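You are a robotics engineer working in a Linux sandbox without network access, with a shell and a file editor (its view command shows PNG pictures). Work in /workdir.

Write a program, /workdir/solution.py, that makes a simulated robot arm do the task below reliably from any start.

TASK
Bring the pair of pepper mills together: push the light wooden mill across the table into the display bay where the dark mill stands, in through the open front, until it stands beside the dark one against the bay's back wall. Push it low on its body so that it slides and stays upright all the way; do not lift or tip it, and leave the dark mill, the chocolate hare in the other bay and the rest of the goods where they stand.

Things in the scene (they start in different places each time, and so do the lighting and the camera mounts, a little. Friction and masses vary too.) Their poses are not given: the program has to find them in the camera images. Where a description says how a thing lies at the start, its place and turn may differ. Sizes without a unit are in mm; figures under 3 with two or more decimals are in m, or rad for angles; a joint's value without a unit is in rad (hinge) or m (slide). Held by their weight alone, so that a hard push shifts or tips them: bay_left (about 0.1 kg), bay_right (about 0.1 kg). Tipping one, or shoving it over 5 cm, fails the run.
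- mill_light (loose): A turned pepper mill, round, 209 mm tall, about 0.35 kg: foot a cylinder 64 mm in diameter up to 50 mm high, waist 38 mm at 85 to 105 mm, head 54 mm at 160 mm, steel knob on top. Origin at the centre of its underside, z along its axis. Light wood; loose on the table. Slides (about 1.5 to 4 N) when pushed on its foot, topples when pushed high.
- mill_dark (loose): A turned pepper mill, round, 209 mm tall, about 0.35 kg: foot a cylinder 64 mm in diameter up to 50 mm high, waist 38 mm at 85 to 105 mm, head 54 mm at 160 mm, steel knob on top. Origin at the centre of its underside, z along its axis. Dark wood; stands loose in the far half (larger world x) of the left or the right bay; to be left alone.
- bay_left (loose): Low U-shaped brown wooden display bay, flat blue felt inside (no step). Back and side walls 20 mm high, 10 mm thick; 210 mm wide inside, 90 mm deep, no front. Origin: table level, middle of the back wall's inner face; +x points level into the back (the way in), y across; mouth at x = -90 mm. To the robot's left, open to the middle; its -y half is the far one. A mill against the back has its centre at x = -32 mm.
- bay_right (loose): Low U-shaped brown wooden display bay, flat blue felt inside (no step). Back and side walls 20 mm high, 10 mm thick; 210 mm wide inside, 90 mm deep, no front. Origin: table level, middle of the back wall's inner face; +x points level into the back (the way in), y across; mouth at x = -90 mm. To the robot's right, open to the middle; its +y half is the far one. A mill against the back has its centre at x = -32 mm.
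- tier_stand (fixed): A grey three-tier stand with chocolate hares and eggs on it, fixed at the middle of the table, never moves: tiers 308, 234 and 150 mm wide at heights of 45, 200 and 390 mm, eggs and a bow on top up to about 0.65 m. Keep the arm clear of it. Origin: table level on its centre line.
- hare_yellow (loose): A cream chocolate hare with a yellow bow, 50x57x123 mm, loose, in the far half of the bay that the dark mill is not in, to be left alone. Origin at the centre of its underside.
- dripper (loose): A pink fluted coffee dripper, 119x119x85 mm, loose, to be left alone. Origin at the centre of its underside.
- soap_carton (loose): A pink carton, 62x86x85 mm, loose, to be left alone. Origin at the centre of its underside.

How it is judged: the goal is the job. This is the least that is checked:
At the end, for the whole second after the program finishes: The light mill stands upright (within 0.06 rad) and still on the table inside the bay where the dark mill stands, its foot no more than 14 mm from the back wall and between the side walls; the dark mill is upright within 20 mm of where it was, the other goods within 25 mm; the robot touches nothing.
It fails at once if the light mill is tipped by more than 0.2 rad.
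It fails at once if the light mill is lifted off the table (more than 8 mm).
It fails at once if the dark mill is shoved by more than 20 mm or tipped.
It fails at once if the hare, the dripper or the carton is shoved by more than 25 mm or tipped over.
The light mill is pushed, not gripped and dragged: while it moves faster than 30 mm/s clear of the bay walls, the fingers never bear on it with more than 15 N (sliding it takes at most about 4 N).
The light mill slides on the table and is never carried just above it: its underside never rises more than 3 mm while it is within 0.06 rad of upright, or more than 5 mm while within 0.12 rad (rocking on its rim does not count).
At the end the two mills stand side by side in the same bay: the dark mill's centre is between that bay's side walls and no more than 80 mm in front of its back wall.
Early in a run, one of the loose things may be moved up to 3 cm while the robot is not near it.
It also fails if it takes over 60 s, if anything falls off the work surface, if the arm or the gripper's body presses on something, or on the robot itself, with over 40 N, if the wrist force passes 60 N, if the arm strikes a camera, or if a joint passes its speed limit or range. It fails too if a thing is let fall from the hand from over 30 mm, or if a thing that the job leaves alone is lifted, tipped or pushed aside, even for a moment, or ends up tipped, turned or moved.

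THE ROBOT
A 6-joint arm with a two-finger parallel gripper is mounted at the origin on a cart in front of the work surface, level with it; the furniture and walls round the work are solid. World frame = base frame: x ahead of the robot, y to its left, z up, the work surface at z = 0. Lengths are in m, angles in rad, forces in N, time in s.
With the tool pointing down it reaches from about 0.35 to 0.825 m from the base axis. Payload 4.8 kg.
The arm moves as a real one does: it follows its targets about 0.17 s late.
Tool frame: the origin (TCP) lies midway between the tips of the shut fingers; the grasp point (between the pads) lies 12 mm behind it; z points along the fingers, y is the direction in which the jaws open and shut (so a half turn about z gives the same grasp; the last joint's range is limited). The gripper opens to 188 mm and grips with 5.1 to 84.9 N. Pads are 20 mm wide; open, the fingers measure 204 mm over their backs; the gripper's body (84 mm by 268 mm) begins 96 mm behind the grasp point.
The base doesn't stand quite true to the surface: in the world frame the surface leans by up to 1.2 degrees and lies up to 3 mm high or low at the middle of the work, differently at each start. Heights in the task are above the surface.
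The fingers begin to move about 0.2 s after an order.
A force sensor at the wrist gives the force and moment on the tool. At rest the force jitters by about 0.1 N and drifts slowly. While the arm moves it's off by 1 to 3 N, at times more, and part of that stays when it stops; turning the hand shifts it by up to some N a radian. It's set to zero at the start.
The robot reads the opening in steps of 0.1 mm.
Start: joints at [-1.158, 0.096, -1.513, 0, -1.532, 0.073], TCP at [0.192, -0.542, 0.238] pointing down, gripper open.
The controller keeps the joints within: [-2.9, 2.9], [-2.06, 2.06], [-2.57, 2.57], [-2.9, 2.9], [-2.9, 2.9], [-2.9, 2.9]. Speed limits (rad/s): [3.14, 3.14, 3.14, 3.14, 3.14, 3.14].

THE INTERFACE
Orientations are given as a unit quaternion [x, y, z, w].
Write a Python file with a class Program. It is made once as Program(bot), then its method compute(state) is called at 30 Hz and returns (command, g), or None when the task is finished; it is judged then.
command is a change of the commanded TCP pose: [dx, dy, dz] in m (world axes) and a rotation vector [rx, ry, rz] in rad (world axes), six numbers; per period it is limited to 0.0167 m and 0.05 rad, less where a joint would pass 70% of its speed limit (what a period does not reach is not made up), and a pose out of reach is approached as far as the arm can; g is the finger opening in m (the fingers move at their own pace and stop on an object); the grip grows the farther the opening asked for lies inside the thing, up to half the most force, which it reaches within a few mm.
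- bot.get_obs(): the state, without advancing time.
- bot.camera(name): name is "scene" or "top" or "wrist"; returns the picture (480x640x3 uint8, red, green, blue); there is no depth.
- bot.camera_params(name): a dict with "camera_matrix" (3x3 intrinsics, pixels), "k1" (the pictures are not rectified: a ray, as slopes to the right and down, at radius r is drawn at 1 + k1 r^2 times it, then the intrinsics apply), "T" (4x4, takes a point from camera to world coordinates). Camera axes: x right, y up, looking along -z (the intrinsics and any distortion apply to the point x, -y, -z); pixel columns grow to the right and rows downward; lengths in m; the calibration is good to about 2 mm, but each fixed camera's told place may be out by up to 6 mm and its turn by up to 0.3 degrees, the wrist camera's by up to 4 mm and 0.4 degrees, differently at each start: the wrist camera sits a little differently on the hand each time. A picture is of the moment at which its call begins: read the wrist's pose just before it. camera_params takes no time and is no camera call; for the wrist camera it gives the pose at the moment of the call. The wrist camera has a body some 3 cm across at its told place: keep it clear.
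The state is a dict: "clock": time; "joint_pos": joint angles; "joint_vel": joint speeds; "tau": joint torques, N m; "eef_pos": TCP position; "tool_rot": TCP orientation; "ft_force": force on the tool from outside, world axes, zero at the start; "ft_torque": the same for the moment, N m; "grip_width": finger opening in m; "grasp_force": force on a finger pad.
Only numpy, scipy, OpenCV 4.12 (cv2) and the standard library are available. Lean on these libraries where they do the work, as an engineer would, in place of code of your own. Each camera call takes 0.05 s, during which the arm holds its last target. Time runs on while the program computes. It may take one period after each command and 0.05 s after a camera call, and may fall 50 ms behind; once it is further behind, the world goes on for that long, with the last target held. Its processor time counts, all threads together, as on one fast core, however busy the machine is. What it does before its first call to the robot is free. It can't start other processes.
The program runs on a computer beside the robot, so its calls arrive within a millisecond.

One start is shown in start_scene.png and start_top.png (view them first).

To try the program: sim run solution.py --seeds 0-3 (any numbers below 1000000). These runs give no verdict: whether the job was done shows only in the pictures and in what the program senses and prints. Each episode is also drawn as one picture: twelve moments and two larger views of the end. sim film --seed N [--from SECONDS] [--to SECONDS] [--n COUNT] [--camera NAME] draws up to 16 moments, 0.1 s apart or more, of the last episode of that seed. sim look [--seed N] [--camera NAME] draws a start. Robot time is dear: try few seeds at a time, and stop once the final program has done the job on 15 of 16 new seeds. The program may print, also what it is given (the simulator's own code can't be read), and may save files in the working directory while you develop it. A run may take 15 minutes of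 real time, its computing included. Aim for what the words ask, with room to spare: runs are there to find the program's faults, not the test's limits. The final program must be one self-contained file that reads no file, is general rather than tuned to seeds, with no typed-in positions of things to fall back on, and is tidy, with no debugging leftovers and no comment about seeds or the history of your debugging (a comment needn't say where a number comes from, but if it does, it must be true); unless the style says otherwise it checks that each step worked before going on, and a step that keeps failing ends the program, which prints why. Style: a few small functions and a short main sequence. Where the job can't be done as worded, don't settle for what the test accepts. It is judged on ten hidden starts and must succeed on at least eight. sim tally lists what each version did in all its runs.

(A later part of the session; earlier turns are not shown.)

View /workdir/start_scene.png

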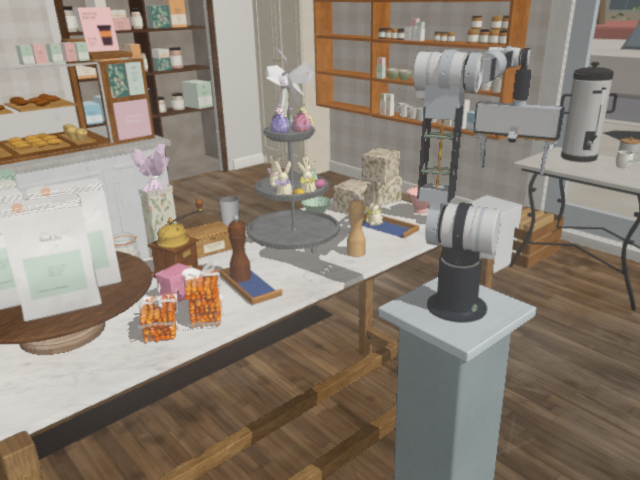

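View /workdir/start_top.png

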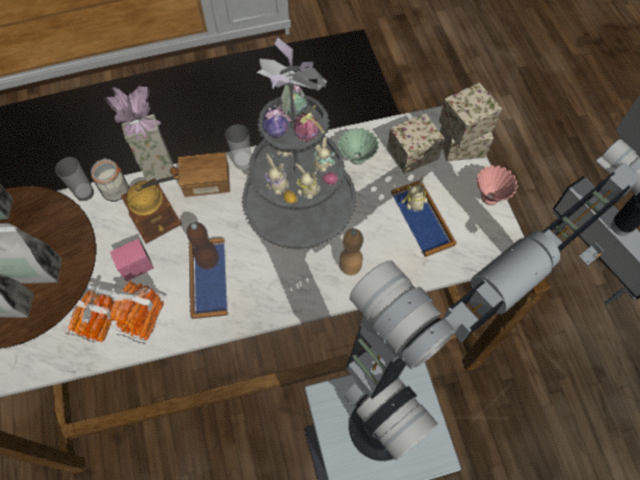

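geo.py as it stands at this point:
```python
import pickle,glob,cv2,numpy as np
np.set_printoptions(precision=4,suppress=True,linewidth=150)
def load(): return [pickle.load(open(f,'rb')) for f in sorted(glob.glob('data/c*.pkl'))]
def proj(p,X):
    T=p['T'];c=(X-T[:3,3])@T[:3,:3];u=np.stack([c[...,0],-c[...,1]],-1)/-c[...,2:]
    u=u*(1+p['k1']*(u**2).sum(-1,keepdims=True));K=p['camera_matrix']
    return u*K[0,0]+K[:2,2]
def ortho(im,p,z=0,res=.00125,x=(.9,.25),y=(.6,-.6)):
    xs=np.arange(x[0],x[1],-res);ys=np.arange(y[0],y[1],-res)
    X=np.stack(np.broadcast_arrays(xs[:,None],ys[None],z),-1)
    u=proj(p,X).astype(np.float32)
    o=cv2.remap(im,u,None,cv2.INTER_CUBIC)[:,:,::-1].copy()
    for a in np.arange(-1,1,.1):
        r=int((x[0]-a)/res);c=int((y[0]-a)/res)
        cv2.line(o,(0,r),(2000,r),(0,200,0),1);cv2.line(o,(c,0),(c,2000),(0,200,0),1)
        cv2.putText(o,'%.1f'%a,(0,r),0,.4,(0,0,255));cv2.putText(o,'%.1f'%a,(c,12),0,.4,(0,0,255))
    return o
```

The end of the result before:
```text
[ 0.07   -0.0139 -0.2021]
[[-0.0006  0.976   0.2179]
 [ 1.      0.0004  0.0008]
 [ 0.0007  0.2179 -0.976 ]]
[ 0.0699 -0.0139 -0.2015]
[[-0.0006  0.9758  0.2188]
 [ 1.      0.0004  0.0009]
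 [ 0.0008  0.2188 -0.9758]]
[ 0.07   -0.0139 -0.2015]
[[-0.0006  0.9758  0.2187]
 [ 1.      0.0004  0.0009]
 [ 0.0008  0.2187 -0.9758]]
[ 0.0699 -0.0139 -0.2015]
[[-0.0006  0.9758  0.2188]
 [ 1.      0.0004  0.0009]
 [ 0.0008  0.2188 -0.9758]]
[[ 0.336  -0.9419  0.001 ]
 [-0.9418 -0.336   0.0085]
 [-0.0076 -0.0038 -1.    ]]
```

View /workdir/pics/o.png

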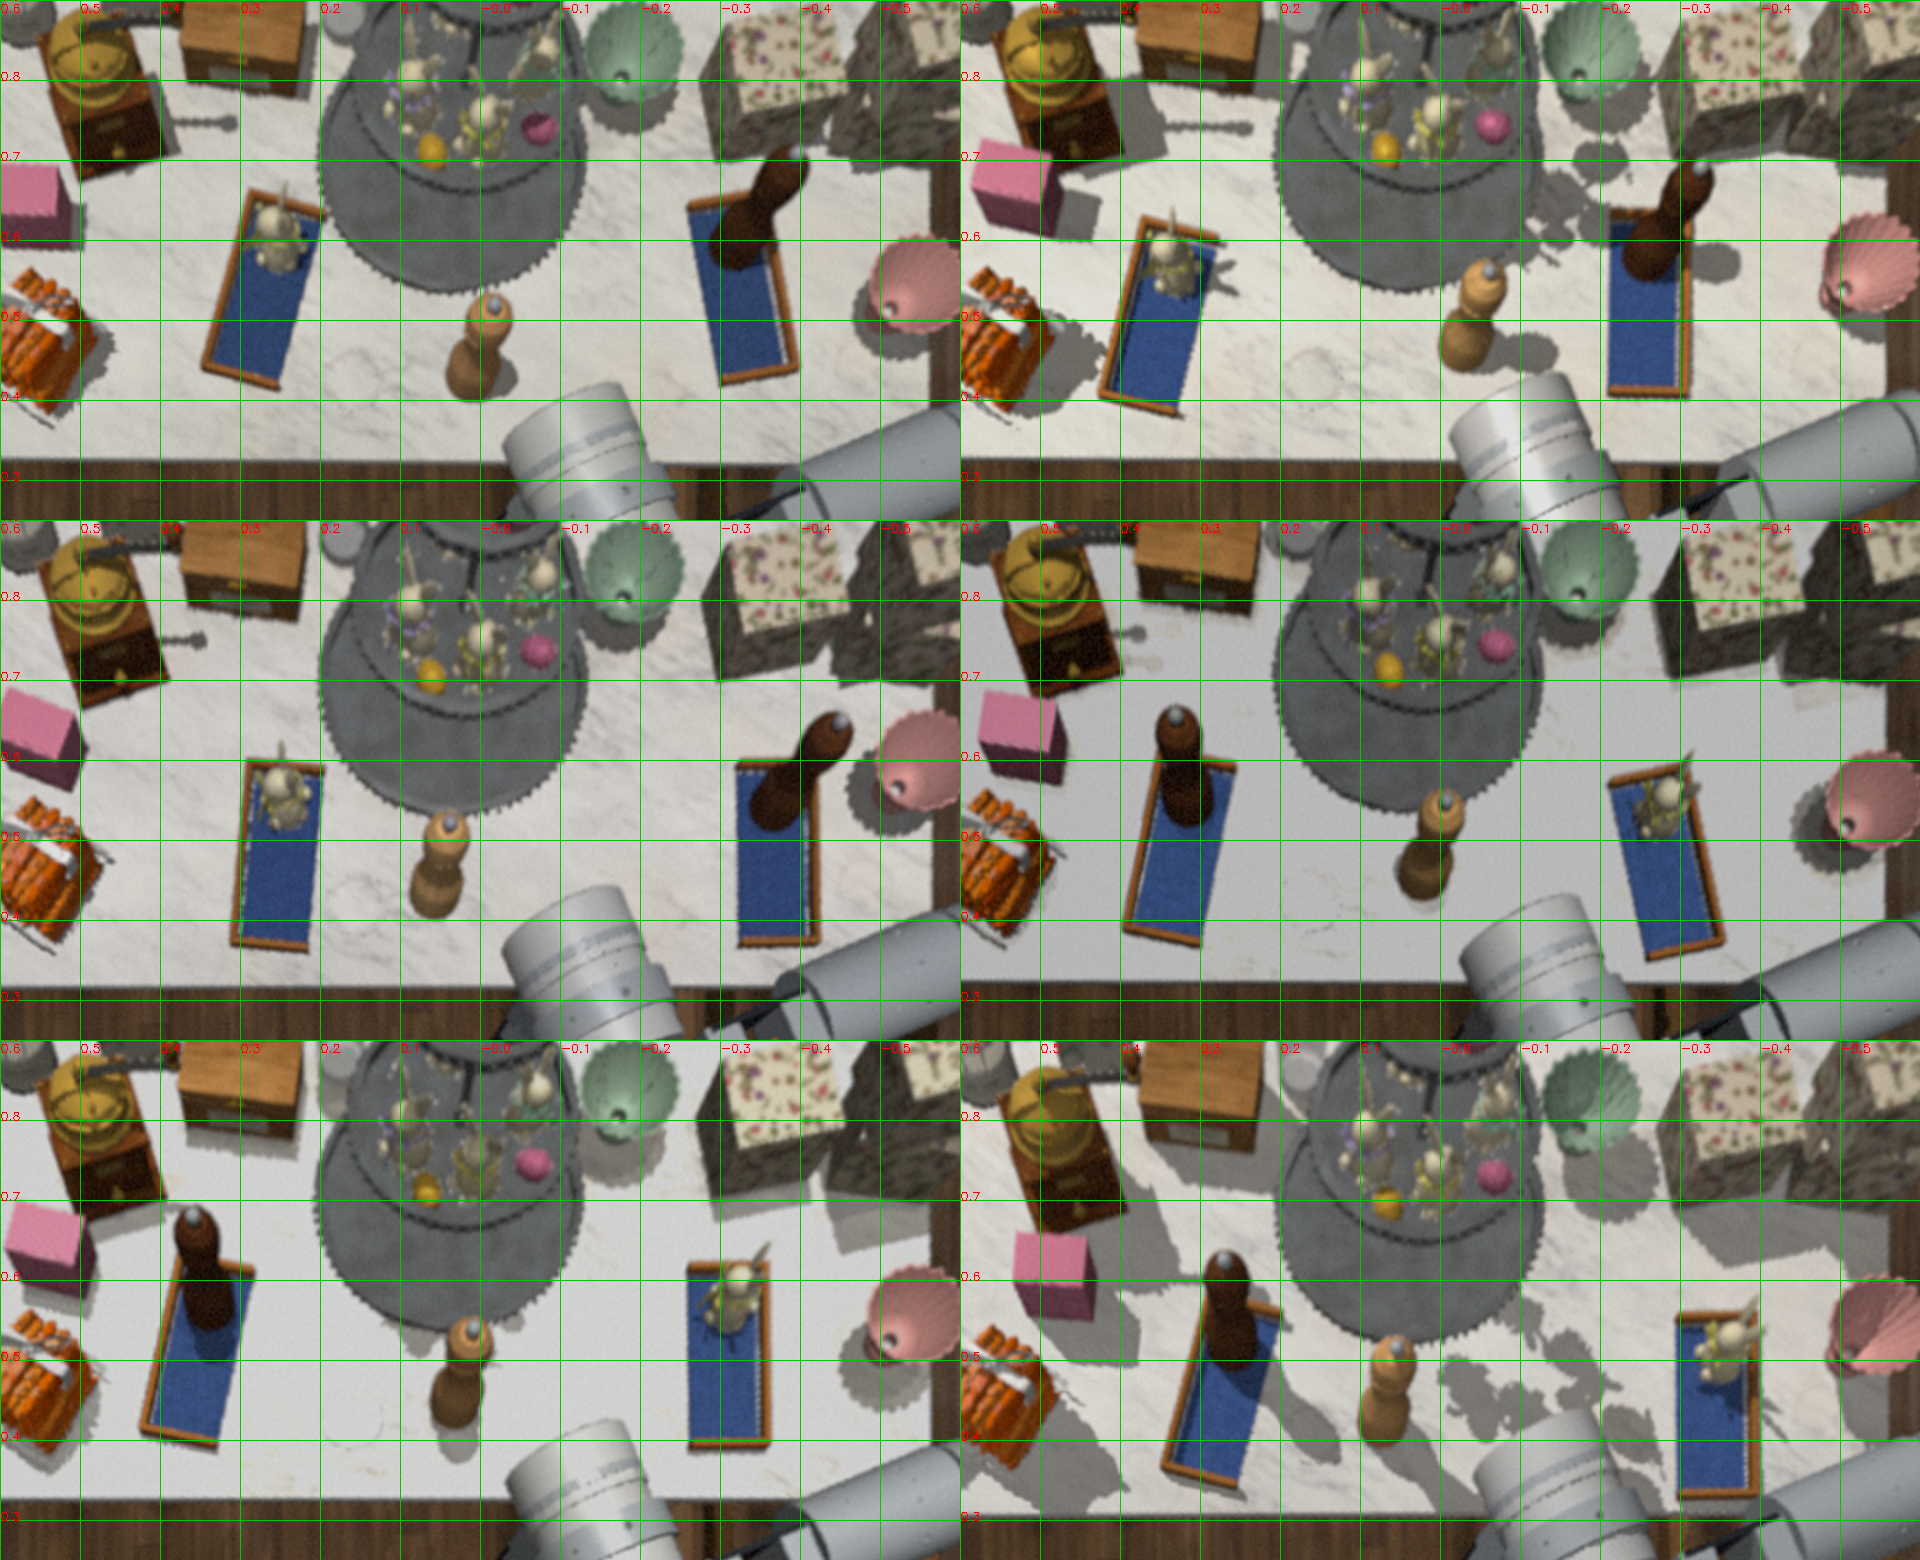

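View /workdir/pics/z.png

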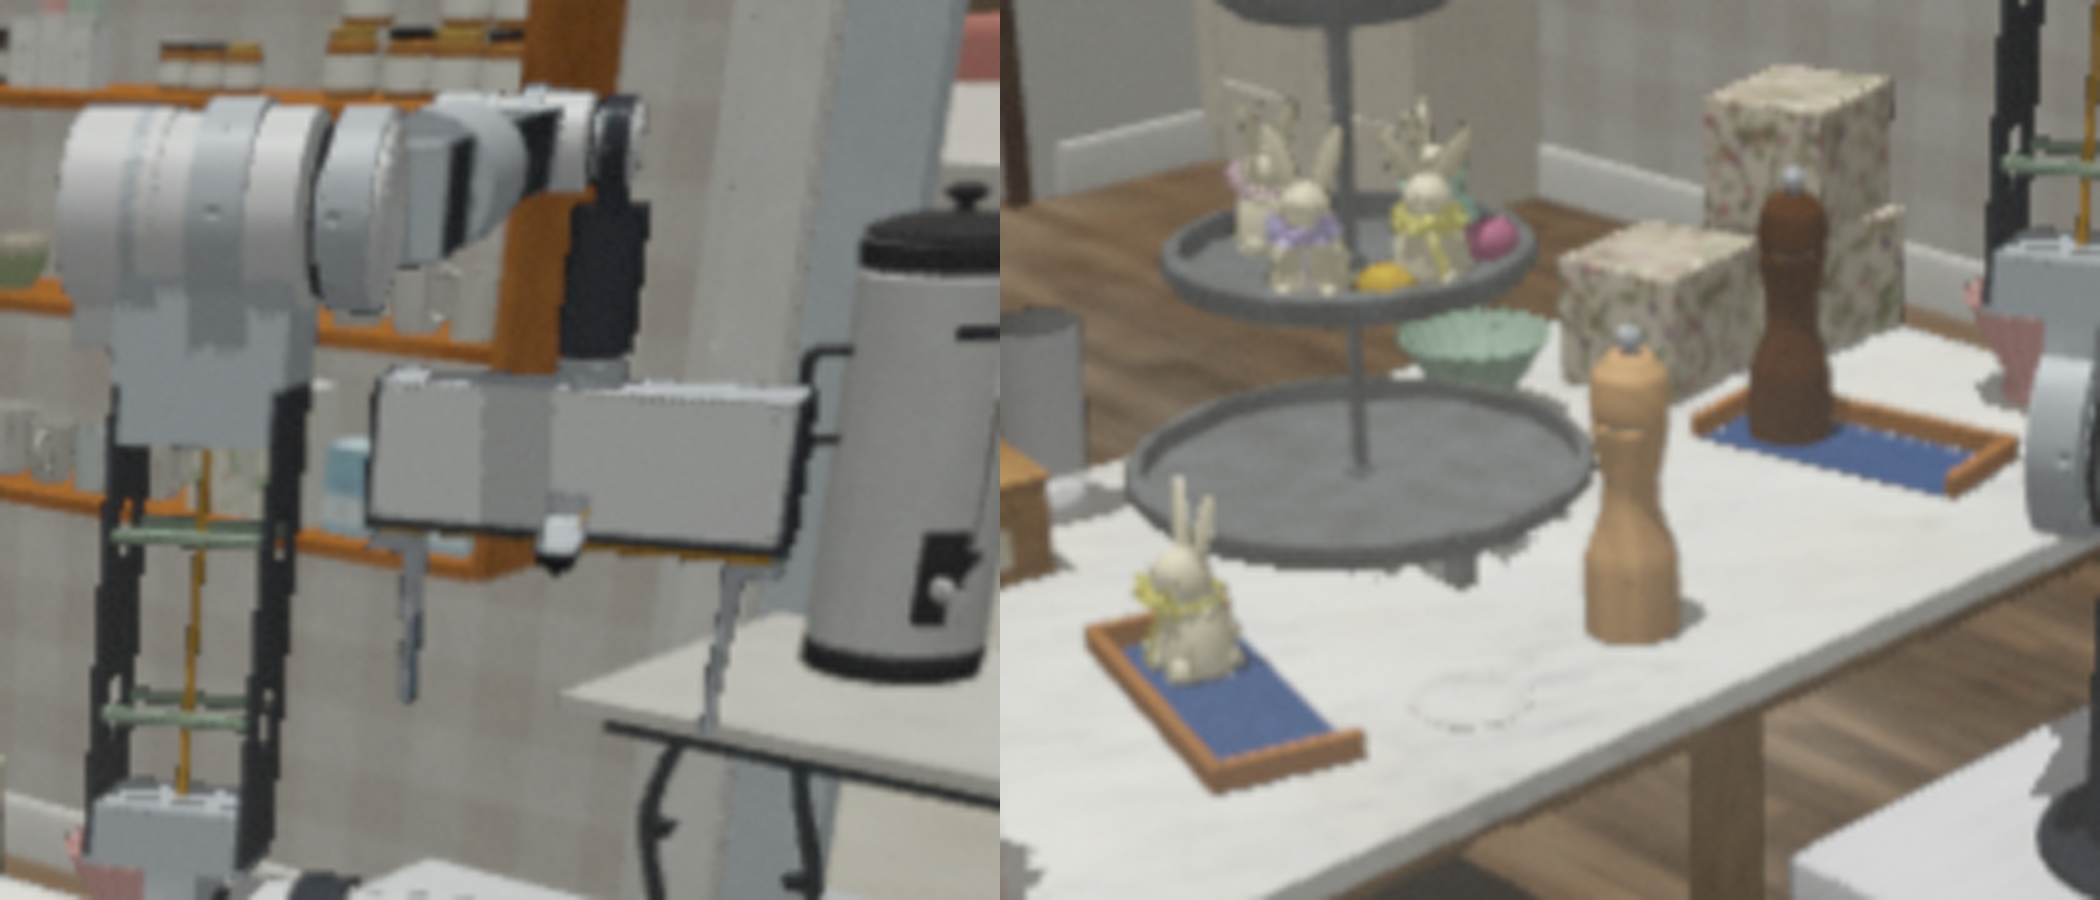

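```bash
cd /workdir; cat > kin.py <<'E'
import numpy as np, pickle
from scipy.spatial.transform import Rotation as R
class Program:
    def __init__(s, bot):
        s.bot=bot; s.log=[]; s.g=s.run(); s.ims=[]
    def seg(s,dp,dr,n,g):
        for i in range(n):
            w=(1-np.cos(2*np.pi*(i+.5)/n))/n
            yield np.r_[dp,dr]*w,g
        for i in range(18): yield np.zeros(6),g
    def run(s):
        yield from s.seg([0,0,.08],[0,0,0],25,.045)
        s.ims.append((s.bot.get_obs(),s.bot.camera_params('wrist'),s.bot.camera('wrist'),s.bot.camera_params('scene'),s.bot.camera('scene')))
        yield from s.seg([.15,.15,0],[0,0,1.0],45,.045)
        yield from s.seg([0,0,0],[.6,0,0],35,.045)
        yield from s.seg([0,0,0],[0,-.4,0],30,.045)
        yield from s.seg([.04,.2,-.03],[0,0,1.2],55,.045)
        s.ims.append((s.bot.get_obs(),s.bot.camera_params('wrist'),s.bot.camera('wrist'),s.bot.camera_params('scene'),s.bot.camera('scene')))
        pickle.dump((s.log,s.ims),open('/workdir/data/kin.pkl','wb'))
    def compute(s, st):
        c=next(s.g,None); s.log.append((st,c)); return c
E
sim run kin.py --seeds 0-0; cat > fk.py <<'E'
from geo import *
from scipy.spatial.transform import Rotation as R
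from scipy.optimize import least_squares
log,ims=pickle.load(open('data/kin.pkl','rb'))
Q=np.array([s['joint_pos'] for s,c in log]);P=np.array([s['eef_pos'] for s,c in log]);RR=R.from_quat([s['tool_rot'] for s,c in log])
import itertools
def chain(q,sg):
    r=R.identity(len(q));out=[]
    for i,a in enumerate('zyyzyz'):
        r=r*R.from_euler(a,sg[i]*q[:,i]);out.append(r)
    return out
best=[]
for sg in itertools.product((1,-1),repeat=6):
    o=(chain(Q,sg)[-1].inv()*RR);best.append(((o*o.mean().inv()).magnitude().max(),sg,o.mean().as_rotvec()))
best.sort(key=lambda b:b[0]);print(best[:2])
c=[r.as_matrix() for r in chain(Q,best[0][1])]
A=np.concatenate([c[0][:,:,[0,1,2]],c[1][:,:,[0,2]],c[2][:,:,[0]],c[3][:,:,[1,2]],c[4][:,:,[0,2]]],2).reshape(-1,10)
x=np.linalg.lstsq(A,P.ravel(),rcond=None)[0];print(x,np.abs(A@x-P.ravel()).max())
C=P[0]+np.cumsum([c_[0][:3] for s,c_ in log],0)
for i in range(0,len(log),8): print(round(log[i][0]['clock'],2),(P[i]-C[i])*1e3,log[i][0]['ft_force'].round(1),Q[i].round(2),log[i][0]['grip_width'])
cv2.imwrite('pics/z.png',np.vstack([np.hstack([m[2],m[4]]) for m in ims])[:,:,::-1])
E
python3 fk.py
```

View /workdir/pics/z.png

```text
seed 0: ran (10.83 s)
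  peaks (forces smoothed over 0.04 s; joint_speed as a share of its limit): {'wrist_N': 2.91, 'joint_speed': 0.25}
seed 0 drawn, picture: /workdir/pics/film_13_0.png
1 run
[(np.float64(6.286757644474023e-16), (1, 1, -1, 1, -1, 1), array([-0.    , -0.    ,  3.1416])), (np.float64(0.19263590260524258), (1, -1, 1, -1, -1, -1), array([3.0989, 0.0183, 0.1532]))]
[-0.      0.0108  0.2439  0.      0.3863 -0.     -0.0526  0.5367 -0.      0.3692] 1.4155343563970746e-15
0.0 [ 0.      0.     -0.0252] [0. 0. 0.] [-1.16  0.1  -1.52  0.   -1.53  0.07] 0.188136
0.27 [ -0.2535   0.7074 -17.6108] [ 0.1 -0.1 -1.7] [-1.16  0.1  -1.52  0.   -1.53  0.07] 0.17992
0.53 [ -0.654   -1.3444 -30.2893] [-0.3  0.6 -1.9] [-1.16  0.1  -1.45  0.   -1.59  0.07] 0.11803999999999999
0.8 [-0.8049 -1.5126 -1.5017] [-0.4  0.4  0.9] [-1.16  0.1  -1.37  0.   -1.67  0.07] 0.053767999999999996
1.07 [-1.4895 -0.2894  4.0906] [ 0.1  0.2 -0.1] [-1.16  0.1  -1.36  0.   -1.68  0.07] 0.045031999999999996
1.33 [-1.2633 -0.7665  3.8014] [ 0.1  0.1 -0.2] [-1.16  0.1  -1.36  0.   -1.68  0.07] 0.045031999999999996
1.7 [-3.7124 -3.73    3.8662] [ 0.1  0.2 -0.3] [-1.16  0.1  -1.36 -0.   -1.68  0.07] 0.045031999999999996
1.97 [-22.9044 -24.9756   3.4549] [-1.7 -1.8 -0.4] [-1.15  0.1  -1.36 -0.   -1.68  0.04] 0.045031999999999996
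2.23 [-38.1655 -41.4956   3.8761] [-0.9  0.2  0.3] [-1.08  0.06 -1.41 -0.   -1.67 -0.08] 0.045031999999999996
2.5 [-36.9646 -41.5464   4.2868] [-1.2 -0.  -0.8] [-0.95  0.   -1.46 -0.   -1.67 -0.28] 0.045031999999999996
2.77 [-16.5576 -21.7156   4.4581] [ 0.5  1.6 -1.4] [-0.83 -0.03 -1.49 -0.   -1.67 -0.46] 0.045031999999999996
3.03 [-1.9396 -5.5595  4.1598] [ 0.  -0.1  0.3] [-0.78 -0.04 -1.5  -0.   -1.68 -0.53] 0.045031999999999996
3.3 [-1.2243 -2.9236  3.9684] [-0.6 -0.3 -0.2] [-0.77 -0.04 -1.5  -0.   -1.68 -0.54] 0.045031999999999996
3.57 [-1.5916 -2.3698  3.9601] [-0.9 -0.4 -0.1] [-0.77 -0.04 -1.5  -0.   -1.68 -0.54] 0.045031999999999996
3.83 [-1.5168 -1.4059  3.8304] [-0.6 -0.7  0. ] [-0.77 -0.04 -1.5   0.   -1.68 -0.54] 0.045031999999999996
4.1 [-1.6253  1.2855  4.2613] [-0.7  0.2 -0. ] [-0.8   0.01 -1.45  0.05 -1.74 -0.57] 0.045031999999999996
4.37 [ 0.497  -0.9779  3.3253] [-1.5  0.1 -0.4] [-0.9   0.17 -1.29  0.19 -1.9  -0.63] 0.045031999999999996
4.63 [-0.6791 -2.7801  2.0187] [-0.1 -0.2 -0.3] [-0.97  0.34 -1.14  0.32 -2.07 -0.64] 0.045031999999999996
4.9 [-3.1736 -3.9413  2.9471] [-0.7 -0.5  0.1] [-1.    0.4  -1.09  0.36 -2.13 -0.64] 0.045031999999999996
5.17 [-1.9145 -2.4679  3.939 ] [-1.  -0.6 -0. ] [-1.    0.41 -1.08  0.37 -2.14 -0.64] 0.045031999999999996
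5.43 [-1.7903 -2.262   3.8876] [-0.9 -0.2  0.1] [-1.    0.41 -1.08  0.37 -2.14 -0.64] 0.045031999999999996
5.7 [ 0.0325 -1.2276  3.8243] [-0.7 -1.   0.7] [-1.    0.41 -1.08  0.38 -2.14 -0.65] 0.045031999999999996
5.97 [ 0.3427 -0.6067  3.1502] [ 0.2 -0.3  1.2] [-1.05  0.36 -1.14  0.44 -2.09 -0.73] 0.045031999999999996
6.23 [-1.0063 -1.2364  3.4672] [-1.4 -0.5  0. ] [-1.13  0.29 -1.24  0.55 -2.02 -0.86] 0.045031999999999996
6.5 [-2.2643 -2.6659  3.6882] [-1.2 -0.   0. ] [-1.16  0.27 -1.27  0.6  -2.   -0.91] 0.045031999999999996
6.77 [-1.4222 -1.9379  3.8598] [-0.9 -0.  -0. ] [-1.16  0.27 -1.28  0.6  -1.99 -0.92] 0.045031999999999996
7.03 [-1.3623 -1.8823  3.8827] [-0.9 -0.  -0. ] [-1.16  0.27 -1.28  0.6  -1.99 -0.92] 0.045031999999999996
7.3 [-2.8185 -9.2123  4.9936] [-1.  -0.1 -0.1] [-1.16  0.27 -1.28  0.6  -1.99 -0.92] 0.045031999999999996
7.57 [ -7.0421 -24.5487   8.0157] [-1.1  0.1 -0.9] [-1.13  0.27 -1.28  0.59 -2.02 -0.97] 0.045031999999999996
7.83 [ -9.5654 -39.7187   9.5159] [-0.9 -0.1  0.2] [-1.04  0.29 -1.27  0.53 -2.07 -1.09] 0.045031999999999996
8.1 [ -8.3222 -43.0794  11.7137] [-0.9 -0.8  1.1] [-0.88  0.3  -1.28  0.44 -2.13 -1.27] 0.045031999999999996
8.37 [ -3.6579 -27.3079   9.7683] [-1.7 -2.7 -0.3] [-0.7   0.31 -1.29  0.34 -2.16 -1.44] 0.045031999999999996
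8.63 [ 0.8308 -7.3235  7.0983] [-0.1 -1.5 -0.9] [-0.59  0.31 -1.31  0.29 -2.17 -1.54] 0.045031999999999996
8.9 [-0.3771 -1.3871  4.7182] [-0.8 -1.  -0.3] [-0.56  0.31 -1.32  0.27 -2.18 -1.57] 0.045031999999999996
9.17 [-1.2466 -1.833   3.9877] [-1.  -1.2  0. ] [-0.56  0.31 -1.32  0.26 -2.18 -1.57] 0.045031999999999996
```

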